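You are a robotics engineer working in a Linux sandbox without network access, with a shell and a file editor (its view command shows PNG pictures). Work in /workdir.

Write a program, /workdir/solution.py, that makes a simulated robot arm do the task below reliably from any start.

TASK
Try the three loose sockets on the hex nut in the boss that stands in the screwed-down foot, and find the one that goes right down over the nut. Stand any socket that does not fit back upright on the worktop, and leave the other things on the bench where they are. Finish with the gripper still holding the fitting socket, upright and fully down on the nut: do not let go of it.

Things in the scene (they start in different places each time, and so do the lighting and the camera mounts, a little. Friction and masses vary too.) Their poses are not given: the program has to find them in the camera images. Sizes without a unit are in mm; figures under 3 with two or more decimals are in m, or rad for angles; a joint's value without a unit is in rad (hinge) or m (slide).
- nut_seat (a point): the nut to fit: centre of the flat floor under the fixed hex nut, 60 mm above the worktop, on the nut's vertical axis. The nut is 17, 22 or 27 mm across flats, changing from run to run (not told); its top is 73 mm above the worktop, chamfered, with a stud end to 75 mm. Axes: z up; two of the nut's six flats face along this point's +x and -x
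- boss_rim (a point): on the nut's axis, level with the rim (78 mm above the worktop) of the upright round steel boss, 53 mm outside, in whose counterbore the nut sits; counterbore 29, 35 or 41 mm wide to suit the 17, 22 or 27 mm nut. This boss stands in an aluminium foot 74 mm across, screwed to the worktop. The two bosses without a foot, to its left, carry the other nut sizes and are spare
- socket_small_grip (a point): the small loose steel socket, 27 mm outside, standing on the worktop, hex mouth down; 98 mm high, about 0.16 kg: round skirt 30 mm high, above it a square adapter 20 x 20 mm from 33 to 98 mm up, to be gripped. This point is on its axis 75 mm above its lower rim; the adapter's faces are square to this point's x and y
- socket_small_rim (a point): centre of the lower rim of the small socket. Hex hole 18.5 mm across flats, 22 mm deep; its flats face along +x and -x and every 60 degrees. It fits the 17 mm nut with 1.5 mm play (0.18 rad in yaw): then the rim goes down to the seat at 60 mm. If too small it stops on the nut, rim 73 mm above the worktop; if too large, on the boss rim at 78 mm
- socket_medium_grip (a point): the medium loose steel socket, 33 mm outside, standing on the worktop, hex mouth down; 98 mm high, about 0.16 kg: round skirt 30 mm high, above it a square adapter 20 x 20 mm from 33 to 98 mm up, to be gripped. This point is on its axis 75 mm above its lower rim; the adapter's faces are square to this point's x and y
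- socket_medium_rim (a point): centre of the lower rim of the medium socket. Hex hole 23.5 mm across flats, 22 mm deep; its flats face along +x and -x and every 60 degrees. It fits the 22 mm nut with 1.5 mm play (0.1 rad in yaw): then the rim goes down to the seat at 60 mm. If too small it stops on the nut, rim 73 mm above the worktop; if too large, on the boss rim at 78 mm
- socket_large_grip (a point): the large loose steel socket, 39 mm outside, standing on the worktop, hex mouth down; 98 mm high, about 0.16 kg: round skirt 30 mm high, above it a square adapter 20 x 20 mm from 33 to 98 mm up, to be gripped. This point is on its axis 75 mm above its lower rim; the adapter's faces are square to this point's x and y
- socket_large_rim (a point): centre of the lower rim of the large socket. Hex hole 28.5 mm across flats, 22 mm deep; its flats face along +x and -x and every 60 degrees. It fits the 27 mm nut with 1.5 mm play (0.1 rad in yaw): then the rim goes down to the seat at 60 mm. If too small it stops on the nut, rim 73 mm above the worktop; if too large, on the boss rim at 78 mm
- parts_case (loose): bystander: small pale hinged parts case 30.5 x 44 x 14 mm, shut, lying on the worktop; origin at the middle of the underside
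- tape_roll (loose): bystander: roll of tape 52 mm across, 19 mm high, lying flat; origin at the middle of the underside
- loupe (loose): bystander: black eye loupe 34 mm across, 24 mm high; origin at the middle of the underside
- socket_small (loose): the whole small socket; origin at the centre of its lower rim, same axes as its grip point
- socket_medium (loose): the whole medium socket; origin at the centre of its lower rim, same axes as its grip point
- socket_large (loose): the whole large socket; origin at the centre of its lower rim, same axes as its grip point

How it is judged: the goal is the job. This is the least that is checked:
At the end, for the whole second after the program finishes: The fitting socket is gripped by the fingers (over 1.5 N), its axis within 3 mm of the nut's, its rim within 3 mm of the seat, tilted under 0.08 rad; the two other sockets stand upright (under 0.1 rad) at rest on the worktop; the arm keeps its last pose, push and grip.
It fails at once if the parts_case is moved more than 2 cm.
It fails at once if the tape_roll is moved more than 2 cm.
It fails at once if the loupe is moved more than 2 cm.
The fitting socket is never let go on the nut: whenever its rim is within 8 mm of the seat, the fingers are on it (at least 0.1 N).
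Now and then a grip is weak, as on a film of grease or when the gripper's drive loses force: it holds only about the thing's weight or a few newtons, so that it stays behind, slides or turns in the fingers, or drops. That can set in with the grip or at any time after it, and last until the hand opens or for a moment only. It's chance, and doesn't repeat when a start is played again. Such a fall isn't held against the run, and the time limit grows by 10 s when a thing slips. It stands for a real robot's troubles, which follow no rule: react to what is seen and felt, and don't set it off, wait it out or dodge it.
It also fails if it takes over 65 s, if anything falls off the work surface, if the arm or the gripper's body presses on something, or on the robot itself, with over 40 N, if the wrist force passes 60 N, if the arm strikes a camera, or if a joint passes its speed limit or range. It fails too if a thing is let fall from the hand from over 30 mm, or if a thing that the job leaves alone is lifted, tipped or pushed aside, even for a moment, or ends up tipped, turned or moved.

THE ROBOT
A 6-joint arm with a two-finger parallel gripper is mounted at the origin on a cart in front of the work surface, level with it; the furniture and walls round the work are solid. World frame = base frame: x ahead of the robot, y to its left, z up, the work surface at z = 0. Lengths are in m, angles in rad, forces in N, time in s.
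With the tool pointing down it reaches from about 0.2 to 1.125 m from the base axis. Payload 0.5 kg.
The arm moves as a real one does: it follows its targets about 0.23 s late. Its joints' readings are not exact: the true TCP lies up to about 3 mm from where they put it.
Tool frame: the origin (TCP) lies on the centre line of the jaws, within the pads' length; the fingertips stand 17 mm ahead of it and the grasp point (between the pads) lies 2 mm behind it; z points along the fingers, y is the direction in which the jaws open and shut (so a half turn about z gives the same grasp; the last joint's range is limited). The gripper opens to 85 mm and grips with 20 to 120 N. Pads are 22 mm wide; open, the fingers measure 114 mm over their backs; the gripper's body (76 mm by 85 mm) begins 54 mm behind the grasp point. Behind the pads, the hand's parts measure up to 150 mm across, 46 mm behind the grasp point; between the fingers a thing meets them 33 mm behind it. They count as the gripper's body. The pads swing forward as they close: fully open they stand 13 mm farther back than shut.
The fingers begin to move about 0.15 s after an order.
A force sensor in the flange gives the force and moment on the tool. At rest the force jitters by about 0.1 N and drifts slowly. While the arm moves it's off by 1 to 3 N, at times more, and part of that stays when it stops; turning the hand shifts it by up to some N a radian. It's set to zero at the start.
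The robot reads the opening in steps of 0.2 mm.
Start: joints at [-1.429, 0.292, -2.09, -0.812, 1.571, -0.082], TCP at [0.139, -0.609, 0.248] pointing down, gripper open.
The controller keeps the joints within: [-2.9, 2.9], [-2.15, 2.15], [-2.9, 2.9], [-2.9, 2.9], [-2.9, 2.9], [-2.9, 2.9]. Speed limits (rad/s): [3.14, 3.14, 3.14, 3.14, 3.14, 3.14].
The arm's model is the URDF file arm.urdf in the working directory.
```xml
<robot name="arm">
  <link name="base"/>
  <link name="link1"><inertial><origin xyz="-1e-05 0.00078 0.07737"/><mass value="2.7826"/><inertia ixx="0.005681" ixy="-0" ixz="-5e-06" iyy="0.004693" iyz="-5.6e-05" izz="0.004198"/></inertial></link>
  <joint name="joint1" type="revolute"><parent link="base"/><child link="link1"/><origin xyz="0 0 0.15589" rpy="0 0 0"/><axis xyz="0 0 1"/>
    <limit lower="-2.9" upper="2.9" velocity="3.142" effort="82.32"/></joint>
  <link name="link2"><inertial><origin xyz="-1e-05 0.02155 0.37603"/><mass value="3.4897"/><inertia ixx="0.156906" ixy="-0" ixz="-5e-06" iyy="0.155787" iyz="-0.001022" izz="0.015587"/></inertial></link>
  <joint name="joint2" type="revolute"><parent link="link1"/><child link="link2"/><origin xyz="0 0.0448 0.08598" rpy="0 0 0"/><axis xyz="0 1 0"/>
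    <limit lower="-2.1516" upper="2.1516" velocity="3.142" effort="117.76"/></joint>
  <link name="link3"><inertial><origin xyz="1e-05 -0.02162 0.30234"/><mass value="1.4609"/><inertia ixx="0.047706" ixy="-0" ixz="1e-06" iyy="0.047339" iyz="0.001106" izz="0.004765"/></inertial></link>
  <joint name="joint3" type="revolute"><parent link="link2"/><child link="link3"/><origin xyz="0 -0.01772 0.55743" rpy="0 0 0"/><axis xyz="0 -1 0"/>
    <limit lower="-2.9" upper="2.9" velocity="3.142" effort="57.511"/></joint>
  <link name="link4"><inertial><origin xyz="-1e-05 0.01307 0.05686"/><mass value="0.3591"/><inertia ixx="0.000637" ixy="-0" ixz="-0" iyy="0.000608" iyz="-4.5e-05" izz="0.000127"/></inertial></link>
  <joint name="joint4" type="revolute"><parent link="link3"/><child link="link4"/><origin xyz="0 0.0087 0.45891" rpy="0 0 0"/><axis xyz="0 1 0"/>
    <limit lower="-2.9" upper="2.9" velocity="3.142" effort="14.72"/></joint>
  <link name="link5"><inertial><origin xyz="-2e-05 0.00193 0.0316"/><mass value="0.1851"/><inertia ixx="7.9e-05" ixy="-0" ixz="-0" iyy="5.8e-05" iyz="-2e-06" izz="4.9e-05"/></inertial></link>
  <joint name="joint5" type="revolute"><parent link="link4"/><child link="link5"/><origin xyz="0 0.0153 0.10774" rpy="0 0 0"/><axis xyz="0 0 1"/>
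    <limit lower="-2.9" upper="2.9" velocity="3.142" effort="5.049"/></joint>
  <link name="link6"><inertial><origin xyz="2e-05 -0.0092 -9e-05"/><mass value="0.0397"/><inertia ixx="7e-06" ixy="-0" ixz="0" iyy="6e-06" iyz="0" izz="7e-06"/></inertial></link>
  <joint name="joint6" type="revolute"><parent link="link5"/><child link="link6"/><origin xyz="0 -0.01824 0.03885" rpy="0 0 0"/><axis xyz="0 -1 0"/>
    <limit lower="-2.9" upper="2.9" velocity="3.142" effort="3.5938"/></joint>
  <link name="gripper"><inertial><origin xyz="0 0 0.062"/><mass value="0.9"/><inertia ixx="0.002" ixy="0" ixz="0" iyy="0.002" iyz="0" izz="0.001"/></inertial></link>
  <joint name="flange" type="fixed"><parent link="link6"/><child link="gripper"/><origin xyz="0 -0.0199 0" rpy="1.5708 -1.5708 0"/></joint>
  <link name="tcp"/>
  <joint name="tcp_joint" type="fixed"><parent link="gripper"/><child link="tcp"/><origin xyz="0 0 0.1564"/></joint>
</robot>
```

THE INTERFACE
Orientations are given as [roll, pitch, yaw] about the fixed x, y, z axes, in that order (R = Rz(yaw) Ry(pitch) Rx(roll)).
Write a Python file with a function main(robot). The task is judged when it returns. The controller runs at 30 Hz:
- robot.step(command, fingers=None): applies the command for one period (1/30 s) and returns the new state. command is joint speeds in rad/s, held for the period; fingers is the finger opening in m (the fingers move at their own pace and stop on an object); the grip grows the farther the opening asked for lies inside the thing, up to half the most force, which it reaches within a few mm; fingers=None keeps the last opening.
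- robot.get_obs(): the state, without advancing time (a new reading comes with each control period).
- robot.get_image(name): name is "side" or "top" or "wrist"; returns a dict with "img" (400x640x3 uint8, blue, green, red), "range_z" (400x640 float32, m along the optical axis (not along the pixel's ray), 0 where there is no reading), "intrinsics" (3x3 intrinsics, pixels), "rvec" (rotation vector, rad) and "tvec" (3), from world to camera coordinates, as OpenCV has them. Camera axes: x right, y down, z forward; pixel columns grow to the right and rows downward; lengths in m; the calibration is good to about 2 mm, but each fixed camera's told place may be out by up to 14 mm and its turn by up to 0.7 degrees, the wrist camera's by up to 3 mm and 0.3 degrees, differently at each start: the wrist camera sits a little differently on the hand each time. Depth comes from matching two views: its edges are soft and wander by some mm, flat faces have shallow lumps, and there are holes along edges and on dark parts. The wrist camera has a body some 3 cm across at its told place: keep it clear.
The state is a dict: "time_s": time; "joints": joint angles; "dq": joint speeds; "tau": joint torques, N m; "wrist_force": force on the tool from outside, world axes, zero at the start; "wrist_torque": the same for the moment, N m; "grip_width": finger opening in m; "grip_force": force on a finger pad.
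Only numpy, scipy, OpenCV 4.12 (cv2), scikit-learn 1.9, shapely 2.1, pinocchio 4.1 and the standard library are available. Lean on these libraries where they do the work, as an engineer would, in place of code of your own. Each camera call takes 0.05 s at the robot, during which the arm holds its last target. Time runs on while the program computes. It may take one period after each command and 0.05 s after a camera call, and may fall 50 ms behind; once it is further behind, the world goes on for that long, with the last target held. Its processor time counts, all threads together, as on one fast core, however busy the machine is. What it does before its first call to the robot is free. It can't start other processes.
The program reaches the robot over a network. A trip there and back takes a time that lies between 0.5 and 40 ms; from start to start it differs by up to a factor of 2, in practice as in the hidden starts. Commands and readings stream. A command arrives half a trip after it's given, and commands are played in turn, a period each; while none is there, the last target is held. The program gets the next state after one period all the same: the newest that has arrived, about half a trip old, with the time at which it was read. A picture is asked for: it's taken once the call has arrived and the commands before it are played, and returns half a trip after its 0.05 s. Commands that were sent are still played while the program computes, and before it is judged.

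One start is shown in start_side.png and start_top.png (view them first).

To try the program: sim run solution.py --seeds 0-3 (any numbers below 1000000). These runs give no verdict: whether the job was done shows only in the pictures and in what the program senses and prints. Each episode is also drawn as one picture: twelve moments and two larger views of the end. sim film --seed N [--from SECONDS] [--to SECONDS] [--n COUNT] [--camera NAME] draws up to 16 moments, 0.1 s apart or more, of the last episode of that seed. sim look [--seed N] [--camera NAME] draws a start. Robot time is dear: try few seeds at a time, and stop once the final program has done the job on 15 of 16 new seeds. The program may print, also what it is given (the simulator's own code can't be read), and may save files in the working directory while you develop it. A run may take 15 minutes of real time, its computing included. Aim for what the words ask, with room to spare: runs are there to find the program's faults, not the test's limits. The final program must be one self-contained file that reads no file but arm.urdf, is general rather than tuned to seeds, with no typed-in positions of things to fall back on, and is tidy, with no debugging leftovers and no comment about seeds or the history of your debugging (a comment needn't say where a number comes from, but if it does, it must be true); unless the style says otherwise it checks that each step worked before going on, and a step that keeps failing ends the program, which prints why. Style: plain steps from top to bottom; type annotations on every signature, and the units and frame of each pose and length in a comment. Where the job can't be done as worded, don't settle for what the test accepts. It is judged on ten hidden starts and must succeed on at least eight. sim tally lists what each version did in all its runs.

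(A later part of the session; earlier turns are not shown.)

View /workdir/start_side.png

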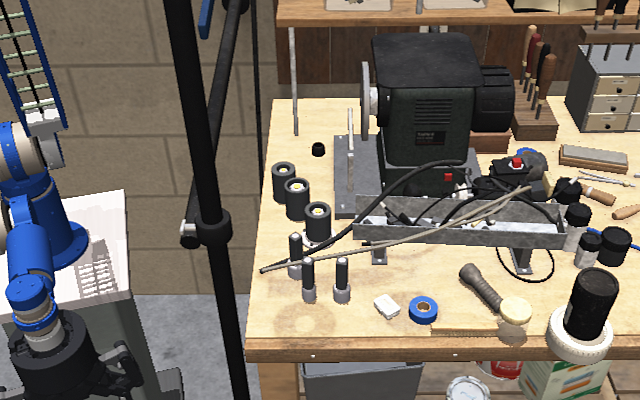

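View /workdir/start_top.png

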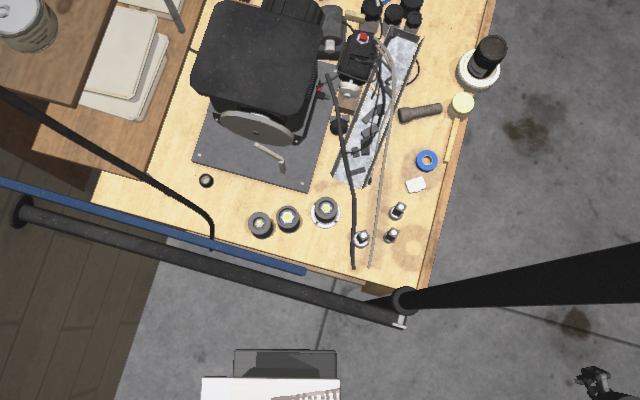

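```bash
cd /workdir; cat > vis.py <<'E'
from __future__ import annotations
from dataclasses import dataclass
import cv2, numpy as np
import pinocchio as pin
from scipy.optimize import least_squares
from scipy.ndimage import map_coordinates
Array=np.ndarray
# BEGIN
NUT_FLATS = (0.017, 0.022, 0.027)
BORE_RADII = (0.0145, 0.0175, 0.0205)
SKIRT_RADII = (0.0135, 0.0165, 0.0195)
SEAT_Z, NUT_TOP_Z, BOSS_TOP_Z = 0.060, 0.073, 0.078
BOSS_RADIUS, FOOT_RADIUS = 0.0265, 0.037
SKIRT_HEIGHT, SOCKET_HEIGHT, ADAPTER_HALF = 0.030, 0.098, 0.010

def pose(position, yaw=0.0):
    T=np.eye(4);T[:3,:3]=pin.rpy.rpyToMatrix(0,0,yaw);T[:3,3]=position;return T
def apply(T,p): return p@T[:3,:3].T+T[:3,3]

class View:
    def __init__(self, shot):
        self.K=np.asarray(shot["intrinsics"],float)
        self.from_world=np.eye(4)
        self.from_world[:3,:3]=cv2.Rodrigues(np.asarray(shot["rvec"],float))[0]
        self.from_world[:3,3]=np.ravel(shot["tvec"])
        self.to_world=np.linalg.inv(self.from_world)
        self.depth=shot["range_z"]
        lab=cv2.cvtColor(shot["img"].astype(np.float32)/255,cv2.COLOR_BGR2Lab)*np.float32([1,1.5,1.5])
        self.colour=cv2.GaussianBlur(lab,(0,0),0.7)
        kernel=np.ones((3,3),np.uint8)
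        far=cv2.dilate(self.depth,kernel);near=cv2.erode(np.where(self.depth>0,self.depth,far),kernel)
        v,u=np.nonzero((self.depth>0)&(self.depth<0.5)&(far-near<0.035*self.depth))
        z=self.depth[v,u]
        self.points=apply(self.to_world,np.c_[(u-self.K[0,2])/self.K[0,0]*z,(v-self.K[1,2])/self.K[1,1]*z,z])
    def project(self,p):
        c=apply(self.from_world,p)
        return c[:,:2]/c[:,2:]*np.diag(self.K)[:2]+self.K[:2,2],c[:,2]
    def sample(self,image,uv):
        uv=uv.astype(np.float32)
        return cv2.remap(image,uv[...,0],uv[...,1],cv2.INTER_LINEAR,borderMode=cv2.BORDER_REPLICATE)
    def contrast(self,points,tangents,reach):
        uv,z=self.project(points)
        along=self.project(points+1e-4*tangents)[0]-uv
        normal=along[:,::-1]*[1,-1]/np.linalg.norm(along,axis=1,keepdims=True)
        steps=np.arange(-reach-0.5,reach+0.75,0.5)
        strip=self.sample(self.colour,uv[:,None]+steps[:,None]*normal[:,None])
        strength=np.linalg.norm(strip[:,2:]-strip[:,:-2],axis=2)
        depth=self.sample(self.depth,uv[:,None]+np.array([-3,3])[:,None]*normal[:,None])
        depth=np.where(depth>0.05,depth,np.inf).min(axis=1)
        seen=(depth>z-0.02)&np.all((uv>reach+1)&(uv<np.array(self.depth.shape[::-1])-reach-2),axis=1)
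        return uv,normal,strength*seen[:,None],steps[1:-1]

def arc(radius,z,a0,a1,n):
    a=np.linspace(a0,a1,n)
    return np.c_[radius*np.cos(a),radius*np.sin(a),np.full(n,z),-np.sin(a),np.cos(a),np.zeros(n)]
def line(a,b,n):
    d=np.subtract(b,a)
    return np.c_[np.linspace(a,b,n),np.tile(d/np.linalg.norm(d),(n,1))]
def polygon(half,sides,z,yaw=0.0,n=8):
    t=0.8*half*np.tan(np.pi/sides);side=line((half,-t,z),(half,t,z),n)
    return np.vstack([(side.reshape(-1,3)@pose((0,0,0),yaw+2*np.pi*k/sides)[:3,:3].T).reshape(-1,6) for k in range(sides)])
def flanks(radius,z0,z1,eye,n):
    toward=np.arctan2(eye[1],eye[0]);half=np.arccos(min(radius/np.hypot(*eye[:2]),1.0))
    out=[]
    for a in (toward-half,toward+half):
        x,y=radius*np.cos(a),radius*np.sin(a);out.append(line((x,y,z0),(x,y,z1),n))
    return np.vstack(out),toward,half
def slab(*excess):
    e=np.stack(excess)
    return np.linalg.norm(np.maximum(e,0),axis=0)+np.minimum(e.max(axis=0),0)

@dataclass
class SocketShape:
    size:int
    def distance(self,p):
        skirt=slab(np.hypot(p[:,0],p[:,1])-SKIRT_RADII[self.size],p[:,2]-SKIRT_HEIGHT-0.001,-p[:,2])
        adapter=slab(abs(p[:,0])-ADAPTER_HALF,abs(p[:,1])-ADAPTER_HALF,p[:,2]-SOCKET_HEIGHT,SKIRT_HEIGHT-p[:,2])
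        return np.minimum(skirt,adapter)
    def outline(self,eye):
        radius=SKIRT_RADII[self.size]
        sides,toward,half=flanks(radius,0.002,SKIRT_HEIGHT-0.002,eye,14)
        parts=[sides,arc(radius,0.0005,toward-half,toward+half,36),polygon(ADAPTER_HALF-0.0002,4,SOCKET_HEIGHT-0.0002)]
        for x in (-1,1):
            for y in (-1,1):
                if (x*eye[0]>ADAPTER_HALF)!=(y*eye[1]>ADAPTER_HALF):
                    c=(ADAPTER_HALF-0.0003)*np.array([x,y]);parts.append(line((*c,0.038),(*c,0.095),20))
        return np.vstack(parts)

@dataclass
class BossShape:
    size:int
    def distance(self,p):
        r=np.hypot(p[:,0],p[:,1])
        wall=slab(r-BOSS_RADIUS,BORE_RADII[self.size]-r,p[:,2]-BOSS_TOP_Z,0.015-p[:,2])
        nut=slab(r-0.525*NUT_FLATS[self.size],p[:,2]-NUT_TOP_Z-0.0005)
        return np.minimum(np.minimum(wall,np.where(p[:,2]>0.05,nut,1)),slab(r-BOSS_RADIUS+0.003,p[:,2]-SEAT_Z,0.015-p[:,2]))
    def outline(self,eye):
        sides,toward,half=flanks(BOSS_RADIUS,0.02,BOSS_TOP_Z-0.002,eye,20)
        return np.vstack([sides,arc(BOSS_RADIUS-0.0002,BOSS_TOP_Z-0.0003,0,2*np.pi,70),arc(BORE_RADII[self.size]+0.0002,BOSS_TOP_Z-0.0002,0,2*np.pi,50)])

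def nudge(T,x):
    D=np.eye(4);D[:3,:3]=pin.exp3(x[3:]);D[:3,3]=x[:3];return T@D

def fit(view,shape,guess,spread,dbg=None,wd=1.,we=1.):
    spread=np.asarray(spread);x=np.zeros(6)
    local=apply(np.linalg.inv(guess),view.points)
    cloud=view.points[(np.hypot(local[:,0],local[:,1])<0.04)&(local[:,2]>0.005)&(local[:,2]<0.11)]
    cloud=cloud[::max(1,len(cloud)//1500)]
    for gate,reach in ((0.006,0),(0.003,4),(0.002,2)):
        T=nudge(guess,x);inv=np.linalg.inv(T)
        near=cloud[abs(shape.distance(apply(inv,cloud)))<gate]
        outline=shape.outline(apply(inv,view.to_world[:3,3]))
        uv,normal,strength,steps=view.contrast(apply(T,outline[:,:3]),outline[:,3:]@T[:3,:3].T,max(reach,1))
        best=np.clip(np.argmax(strength*np.exp(-0.5*(steps/max(reach,1))**2),axis=1),1,len(steps)-2)
        rows=np.arange(len(uv))
        a,b,c=(strength[rows,best+k] for k in (-1,0,1))
        shift=np.clip(0.5*(a-c)/np.minimum(a-2*b+c,-1e-6),-1,1)
        edge=uv+(steps[best]+0.5*shift)[:,None]*normal
        weight=np.clip((b-1.0)/4,0,1)*(reach>0)
        def residuals(s):
            T=nudge(guess,s*spread)
            surface=shape.distance(apply(np.linalg.inv(T),near))/(gate/2)
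            across=np.sum((view.project(apply(T,outline[:,:3]))[0]-edge)*normal,axis=1)/(0.25*max(reach,1))
            return np.r_[wd*0.5*np.arctan(surface),we*weight*np.arctan(across),0.5*s]
        x=least_squares(residuals,x/spread,method="lm",xtol=1e-3,ftol=1e-3,max_nfev=60).x*spread
    T=nudge(guess,x)
    off=abs(np.sum((view.project(apply(T,outline[:,:3]))[0]-edge)*normal,axis=1))
    support=float(np.sum(weight*(off<0.8))/len(outline))
    surface=float(np.mean(abs(shape.distance(apply(np.linalg.inv(T),cloud)))<0.001)) if len(cloud) else 0.0
    if dbg is not None: dbg.append((view.project(apply(T,outline[:,:3]))[0],edge,weight))
    return T,support,surface

def height_mask(view,z0,z1):
    p=view.points[(view.points[:,2]>z0)&(view.points[:,2]<z1)]
    origin=view.to_world[:2,3]-0.25
    ij=((p[:,:2]-origin)/0.001).astype(int);ij=ij[np.all((ij>=0)&(ij<500),axis=1)]
    mask=np.zeros((500,500),np.uint8);mask[ij[:,1],ij[:,0]]=1
    return cv2.morphologyEx(mask,cv2.MORPH_CLOSE,np.ones((3,3),np.uint8)),origin+0.0005

STANDING=(0.005,0.005,0.003,0.003,0.003,0.3)
def find_sockets(view,dbg=None):
    mask,origin=height_mask(view,SOCKET_HEIGHT-0.007,SOCKET_HEIGHT+0.006)
    found=[]
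    for c in cv2.findContours(mask,cv2.RETR_EXTERNAL,cv2.CHAIN_APPROX_SIMPLE)[0]:
        centre,sides,angle=cv2.minAreaRect(c)
        if 13<min(sides) and max(sides)<27:
            guess=pose((*(origin+0.001*np.array(centre)),0),np.radians(angle))
            found.append([fit(view,SocketShape(k),guess,STANDING,dbg) for k in range(3)])
    return found
def find_boss(view,dbg=None):
    mask,origin=height_mask(view,SEAT_Z-0.006,BOSS_TOP_Z+0.006)
    cv2.drawContours(mask,cv2.findContours(mask,cv2.RETR_EXTERNAL,cv2.CHAIN_APPROX_SIMPLE)[0],-1,1,-1)
    inside=cv2.distanceTransform(mask,cv2.DIST_L2,5)
    _,_,_,centres=cv2.connectedComponentsWithStats((inside>21).astype(np.uint8))
    out=[]
    for c in origin+0.001*centres[1:]:
        r=np.linalg.norm(view.points[:,:2]-c,axis=1)
        z=view.points[(r>BOSS_RADIUS+0.003)&(r<FOOT_RADIUS-0.002),2];z=z[z<0.03]
        out.append((c,np.percentile(z,[25,50,75]) if len(z) else None))
    c=min(out,key=lambda o:o[0][1])[0]
    return out,[fit(view,BossShape(k),pose((*c,0)),(0.005,0.005,0.003,0.003,0.003,1e-3),dbg) for k in range(3)]
def nut_yaw(view,boss,size,z=0.0715):
    yaws=np.radians(np.arange(0,60,1.0));score=[]
    for yaw in yaws:
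        o=polygon(NUT_FLATS[size]/2,6,z,yaw,10)
        s=view.contrast(apply(boss,o[:,:3]),o[:,3:],1)[2]
        score.append(np.sqrt(s[:,1:4].mean(1)).mean())
    return yaws,np.array(score)
E
cat > tv.py <<'E'
from vis import *
import glob,pickle,time
np.set_printoptions(precision=2,suppress=True,linewidth=170)
def draw(f,dbg,s=3):
    im=cv2.resize(f['img'],None,fx=s,fy=s,interpolation=2)
    for uv,e,w in dbg:
        for p,q,k in zip(uv,e,w):
            cv2.circle(im,tuple(np.int32((p+.5)*s)),1,(0,0,255),-1)
            if k>.3: cv2.circle(im,tuple(np.int32((q+.5)*s)),1,(0,255,0),-1)
    return im
d=lambda T:np.r_[T[:3,3]*1e3,np.degrees(pin.rpy.matrixToRpy(T[:3,:3]))]
if __name__=='__main__':
 ims=[]
 for f in sorted(glob.glob('d/s[0-9]*.pkl')):
    S=pickle.load(open(f,'rb'))[0];print(f)
    t=time.time();v=View(S[1]['wrist']);t1=time.time();dbg=[]
    so=find_sockets(v,dbg);t2=time.time();o,b=find_boss(v,dbg);print('t',t1-t,t2-t1,time.time()-t2)
    keep=[]
    for i,s in enumerate(so):
        k=np.argmax([x[1]+x[2] for x in s]);print(' sock',k,d(s[k][0]),np.array([x[1:] for x in s]).T.ravel());keep.append(dbg[3*i+k])
        if s[k][0][0,3]<.49 and s[k][0][1,3]<-.24:
          for j in (2,3):
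            for wd,we in ((1,1),(1,0),(0,1)):
              r=fit(View(S[j]['wrist']),SocketShape(k),s[k][0],STANDING,None,wd,we);print('     ',j,wd,we,d(r[0]),np.array(r[1:]))
    k=np.argmax([x[1]+x[2] for x in b]);print(' boss',k,d(b[k][0]),np.array([x[1:] for x in b]).T.ravel(),[(c*1e3,z*1e3) for c,z in o]);keep.append(dbg[-3+k])
    y,sc=nut_yaw(v,b[k][0],k);print('  yaw',sc.argmax(),sc[::3])
    for j in (4,5):
        vv=View(S[j]['wrist'])
        for wd,we in ((1,0),(0,1),(1,1)):
            g=[];r=fit(vv,BossShape(k),b[k][0],(0.005,0.005,0.003,0.003,0.003,1e-3),g,wd,we);print('     ',j,wd,we,d(r[0]),np.array(r[1:]))
        y,sc=nut_yaw(vv,r[0],k);print('  yaw',sc.argmax(),sc[::3])
    ims.append(np.hstack([draw(S[1]['wrist'],keep)[240:750,400:1550],draw(S[5]['wrist'],g)[90:600,600:1200]]))
 cv2.imwrite('a.png',np.vstack(ims))
E
OMP_NUM_THREADS=1 python3 tv.py
```

View /workdir/a.png

```text
d/s654.pkl
t 0.10604000091552734 0.232224702835083 0.09692573547363281
 sock 1 [ 473.84 -200.7    -2.05   -0.55   -0.6    10.99] [0.33 0.33 0.15 0.44 0.53 0.54]
 sock 1 [ 468.72 -270.05   -2.57    0.34    0.09   11.16] [0.39 0.85 0.42 0.67 0.72 0.67]
      2 1 1 [ 469.36 -272.15   -0.74    0.09    0.58    9.16] [0.88 0.79]
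      2 1 0 [ 469.45 -272.37   -0.33    0.42    0.45    7.3 ] [0.57 0.81]
      2 0 1 [ 469.17 -272.2    -1.31    0.14    0.48    9.21] [0.85 0.74]
      3 1 1 [ 469.86 -272.2    -0.48    0.12    0.54    7.71] [0.82 0.79]
      3 1 0 [ 469.77 -272.07   -0.08    0.41    0.5     8.33] [0.65 0.81]
      3 0 1 [ 470.58 -272.06    1.01   -0.06    0.94    9.95] [0.79 0.37]
 sock 0 [ 520.38 -290.22   -2.53    0.28   -0.4    58.83] [0.71 0.23 0.44 0.77 0.78 0.71]
 boss 1 [ 546.   -145.48   -1.89   -0.1    -0.2     0.  ] [0.47 0.66 0.43 0.47 0.61 0.42] [(array([ 546.42, -146.39]), array([5.15, 5.88, 6.8 ])), (array([562.03, -56.74]), array([-1.82, -0.87, 17.68]))]
  yaw 41 [2.84 2.81 2.78 2.76 2.77 2.76 2.8  2.85 2.91 3.03 3.18 3.36 3.57 3.71 3.72 3.58 3.38 3.21 3.04 2.94]
      4 1 0 [ 546.08 -144.55   -0.38   -0.06   -0.36    0.  ] [0.56 0.77]
      4 0 1 [ 545.67 -144.38   -1.06   -0.01   -0.11    0.  ] [0.57 0.68]
      4 1 1 [ 546.14 -144.66   -0.47   -0.07   -0.31    0.  ] [0.58 0.76]
  yaw 42 [2.   1.96 1.97 1.92 2.   1.97 2.04 2.16 2.21 2.36 2.41 2.63 2.83 2.89 2.92 2.78 2.51 2.38 2.1  2.11]
      5 1 0 [ 545.69 -144.58   -0.2     0.11   -0.07    0.  ] [0.57 0.79]
      5 0 1 [ 545.35 -144.34   -1.15   -0.      0.06    0.  ] [0.62 0.65]
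      5 1 1 [ 545.62 -144.75   -0.5    -0.06    0.09   -0.  ] [0.68 0.78]
  yaw 38 [2.15 2.09 2.07 2.06 2.19 2.2  2.26 2.14 2.37 2.37 2.56 2.8  2.99 3.17 3.08 2.98 2.83 2.61 2.37 2.33]
d/s758.pkl
t 0.012242555618286133 0.2162308692932129 0.07395505905151367
 sock 0 [ 476.08 -206.04   -0.7     0.63    0.1    76.52] [0.63 0.18 0.22 0.43 0.41 0.41]
 sock 1 [ 464.72 -268.29   -1.02    0.07    0.3    17.49] [0.31 0.67 0.19 0.68 0.77 0.72]
      2 1 1 [ 463.81 -270.06    0.08   -0.05    0.91   15.81] [0.85 0.81]
      2 1 0 [ 464.08 -270.39    0.35    0.28    0.67   14.79] [0.37 0.83]
      2 0 1 [ 463.37 -270.22   -0.95   -0.02    0.72   15.67] [0.83 0.66]
      3 1 1 [ 464.37 -269.89    0.18    0.16    0.45   15.05] [0.83 0.84]
      3 1 0 [ 464.73 -269.94    0.19    0.03    0.18   14.93] [0.8  0.84]
      3 0 1 [ 463.74 -270.02   -0.97    0.19    0.62   15.3 ] [0.87 0.69]
 sock 2 [ 527.26 -282.81   -1.5     0.18    0.21   27.97] [0.15 0.32 0.49 0.62 0.73 0.73]
 boss 0 [ 542.86 -113.28   -0.76    0.02    0.33   -0.  ] [0.68 0.46 0.46 0.62 0.49 0.42] [(array([ 543.58, -114.59]), array([6.52, 7.32, 8.06])), (array([521.8 , -26.64]), array([-0.64, -0.04,  0.49]))]
  yaw 8 [3.03 2.99 2.94 2.93 2.82 2.68 2.55 2.43 2.33 2.26 2.27 2.24 2.26 2.26 2.32 2.39 2.54 2.63 2.78 2.85]
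      4 1 0 [ 543.92 -112.36    0.44    0.17    0.29   -0.  ] [0.39 0.7 ]
      4 0 1 [ 543.72 -112.18   -1.22   -0.2     0.13    0.  ] [0.38 0.41]
      4 1 1 [ 543.98 -112.36    0.32    0.15    0.25   -0.  ] [0.42 0.69]
  yaw 4 [1.77 1.79 1.81 1.78 1.73 1.66 1.57 1.54 1.49 1.44 1.41 1.37 1.43 1.44 1.43 1.51 1.49 1.61 1.67 1.73]
      5 1 0 [ 543.82 -112.69    0.23    0.06    0.44    0.  ] [0.36 0.7 ]
      5 0 1 [ 544.   -112.2    -1.22   -0.27   -0.06    0.  ] [0.49 0.4 ]
      5 1 1 [ 544.18 -112.51    0.13    0.06    0.17   -0.  ] [0.43 0.69]
  yaw 4 [1.99 1.98 1.98 1.96 1.84 1.81 1.74 1.69 1.64 1.6  1.63 1.62 1.63 1.65 1.68 1.71 1.75 1.77 1.85 1.9 ]
d/s797.pkl
t 0.008020162582397461 0.22624516487121582 0.09323668479919434
 sock 0 [ 480.87 -204.09   -1.83    0.3     0.12   83.7 ] [0.25 0.17 0.11 0.45 0.45 0.44]
 sock 1 [ 470.31 -269.65   -1.95    0.56    0.26   78.57] [0.3  0.57 0.39 0.65 0.67 0.61]
      2 1 1 [ 471.43 -272.08   -0.52    0.49    0.2    80.18] [0.63 0.81]
      2 1 0 [ 471.56 -272.38   -0.17    0.23    0.38   77.83] [0.57 0.82]
      2 0 1 [ 470.53 -272.45   -2.86    0.48    0.59   86.1 ] [0.67 0.46]
      3 1 1 [ 471.72 -271.75   -0.49    0.41    0.1    79.24] [0.6  0.82]
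      3 1 0 [ 471.93 -272.01   -0.27    0.15    0.17   77.35] [0.55 0.83]
      3 0 1 [ 471.34 -271.88   -1.46    0.34    0.48   82.89] [0.75 0.65]
 sock 2 [ 525.7  -287.26   -2.19    0.19    0.55   62.16] [0.49 0.6  0.78 0.58 0.68 0.75]
 boss 2 [ 534.34 -145.08   -2.15   -0.2    -0.01    0.  ] [0.54 0.46 0.68 0.37 0.43 0.55] [(array([ 534.58, -146.08]), array([5.43, 6.11, 7.  ])), (array([548.19, -56.  ]), array([-2.41, -1.89, -1.28])), (array([555.98,   4.93]), array([-2.57, -1.99, -1.4 ]))]
  yaw 43 [2.97 2.89 2.84 2.81 2.75 2.74 2.77 2.83 2.89 3.02 3.23 3.48 3.65 3.96 3.96 3.87 3.69 3.42 3.24 3.01]
      4 1 0 [ 533.26 -143.24   -0.18   -0.11    0.21   -0.  ] [0.52 0.72]
      4 0 1 [ 532.52 -142.99   -1.36   -0.16    0.83   -0.  ] [0.77 0.59]
      4 1 1 [ 533.16 -143.32   -0.53   -0.18    0.56   -0.  ] [0.76 0.71]
  yaw 43 [2.67 2.56 2.61 2.53 2.48 2.58 2.54 2.59 2.66 2.74 3.01 3.15 3.53 3.93 4.01 3.91 3.45 3.16 2.92 2.89]
      5 1 0 [ 533.55 -143.26   -0.19   -0.12    0.26   -0.  ] [0.49 0.75]
      5 0 1 [ 532.93 -143.03   -1.51   -0.44    0.58   -0.  ] [0.7  0.56]
      5 1 1 [ 533.63 -143.38   -0.65   -0.39    0.38   -0.  ] [0.69 0.74]
  yaw 44 [2.29 2.3  2.12 2.33 2.22 2.29 2.29 2.28 2.43 2.44 2.59 2.78 3.07 3.47 3.49 3.42 3.26 2.85 2.66 2.41]
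d/s90.pkl
t 0.007799863815307617 0.2305281162261963 0.10619044303894043
 sock 1 [ 477.65 -206.04   -0.03   -0.      0.15   24.44] [0.29 0.45 0.23 0.4  0.46 0.43]
 sock 0 [ 473.   -265.     -0.2     0.17   -0.44   51.41] [0.6  0.43 0.29 0.72 0.58 0.62]
      2 1 1 [ 473.46 -266.08    0.06    0.61   -0.1    58.43] [0.5 0.8]
      2 1 0 [ 473.53 -266.08    0.33    0.44   -0.15   58.15] [0.45 0.81]
      2 0 1 [ 472.07 -266.58   -5.27   -0.26   -0.96   51.56] [0.74 0.07]
      3 1 1 [ 473.88 -266.2    -0.52    0.4     0.11   55.6 ] [0.46 0.77]
      3 1 0 [ 474.12 -266.17    0.41    0.15   -0.14   56.03] [0.35 0.83]
      3 0 1 [ 471.5  -266.73   -4.7    -0.21   -0.59   51.65] [0.72 0.01]
 sock 2 [ 536.1  -295.92   -1.05   -0.08   -0.11   59.19] [0.29 0.43 0.62 0.63 0.71 0.75]
 boss 2 [ 531.37 -147.34   -0.18    0.1    -0.05   -0.  ] [0.46 0.37 0.44 0.35 0.41 0.54] [(array([ 531.69, -148.02]), array([7.7 , 8.38, 9.34])), (array([524.57, -57.96]), array([0.14, 0.7 , 1.3 ])), (array([520.6 ,   7.21]), array([0.48, 0.99, 1.6 ]))]
  yaw 55 [2.24 2.12 2.04 1.98 1.88 1.82 1.83 1.82 1.85 1.76 1.81 1.87 1.85 1.98 2.   2.06 2.2  2.27 2.32 2.31]
      4 1 0 [ 530.58 -147.17    0.26    0.1     0.08    0.  ] [0.38 0.73]
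      4 0 1 [ 530.28 -146.54   -1.79    0.03    0.11    0.  ] [0.57 0.41]
      4 1 1 [ 530.98 -147.28   -0.17   -0.05    0.01    0.  ] [0.62 0.71]
  yaw 54 [2.45 2.3  2.06 1.92 1.75 1.83 1.8  1.77 1.72 1.7  1.78 1.84 1.9  1.95 2.08 2.23 2.44 2.55 2.69 2.62]
      5 1 0 [ 530.8  -147.07    0.1     0.2     0.21    0.  ] [0.42 0.75]
      5 0 1 [ 530.39 -146.72   -1.57   -0.06    0.1    -0.  ] [0.54 0.45]
      5 1 1 [ 531.03 -147.35   -0.44   -0.08    0.01   -0.  ] [0.61 0.74]
  yaw 55 [2.49 2.19 2.04 1.93 1.84 1.83 1.77 1.8  1.79 1.83 1.83 1.86 1.86 1.97 2.08 2.22 2.41 2.61 2.75 2.74]
```

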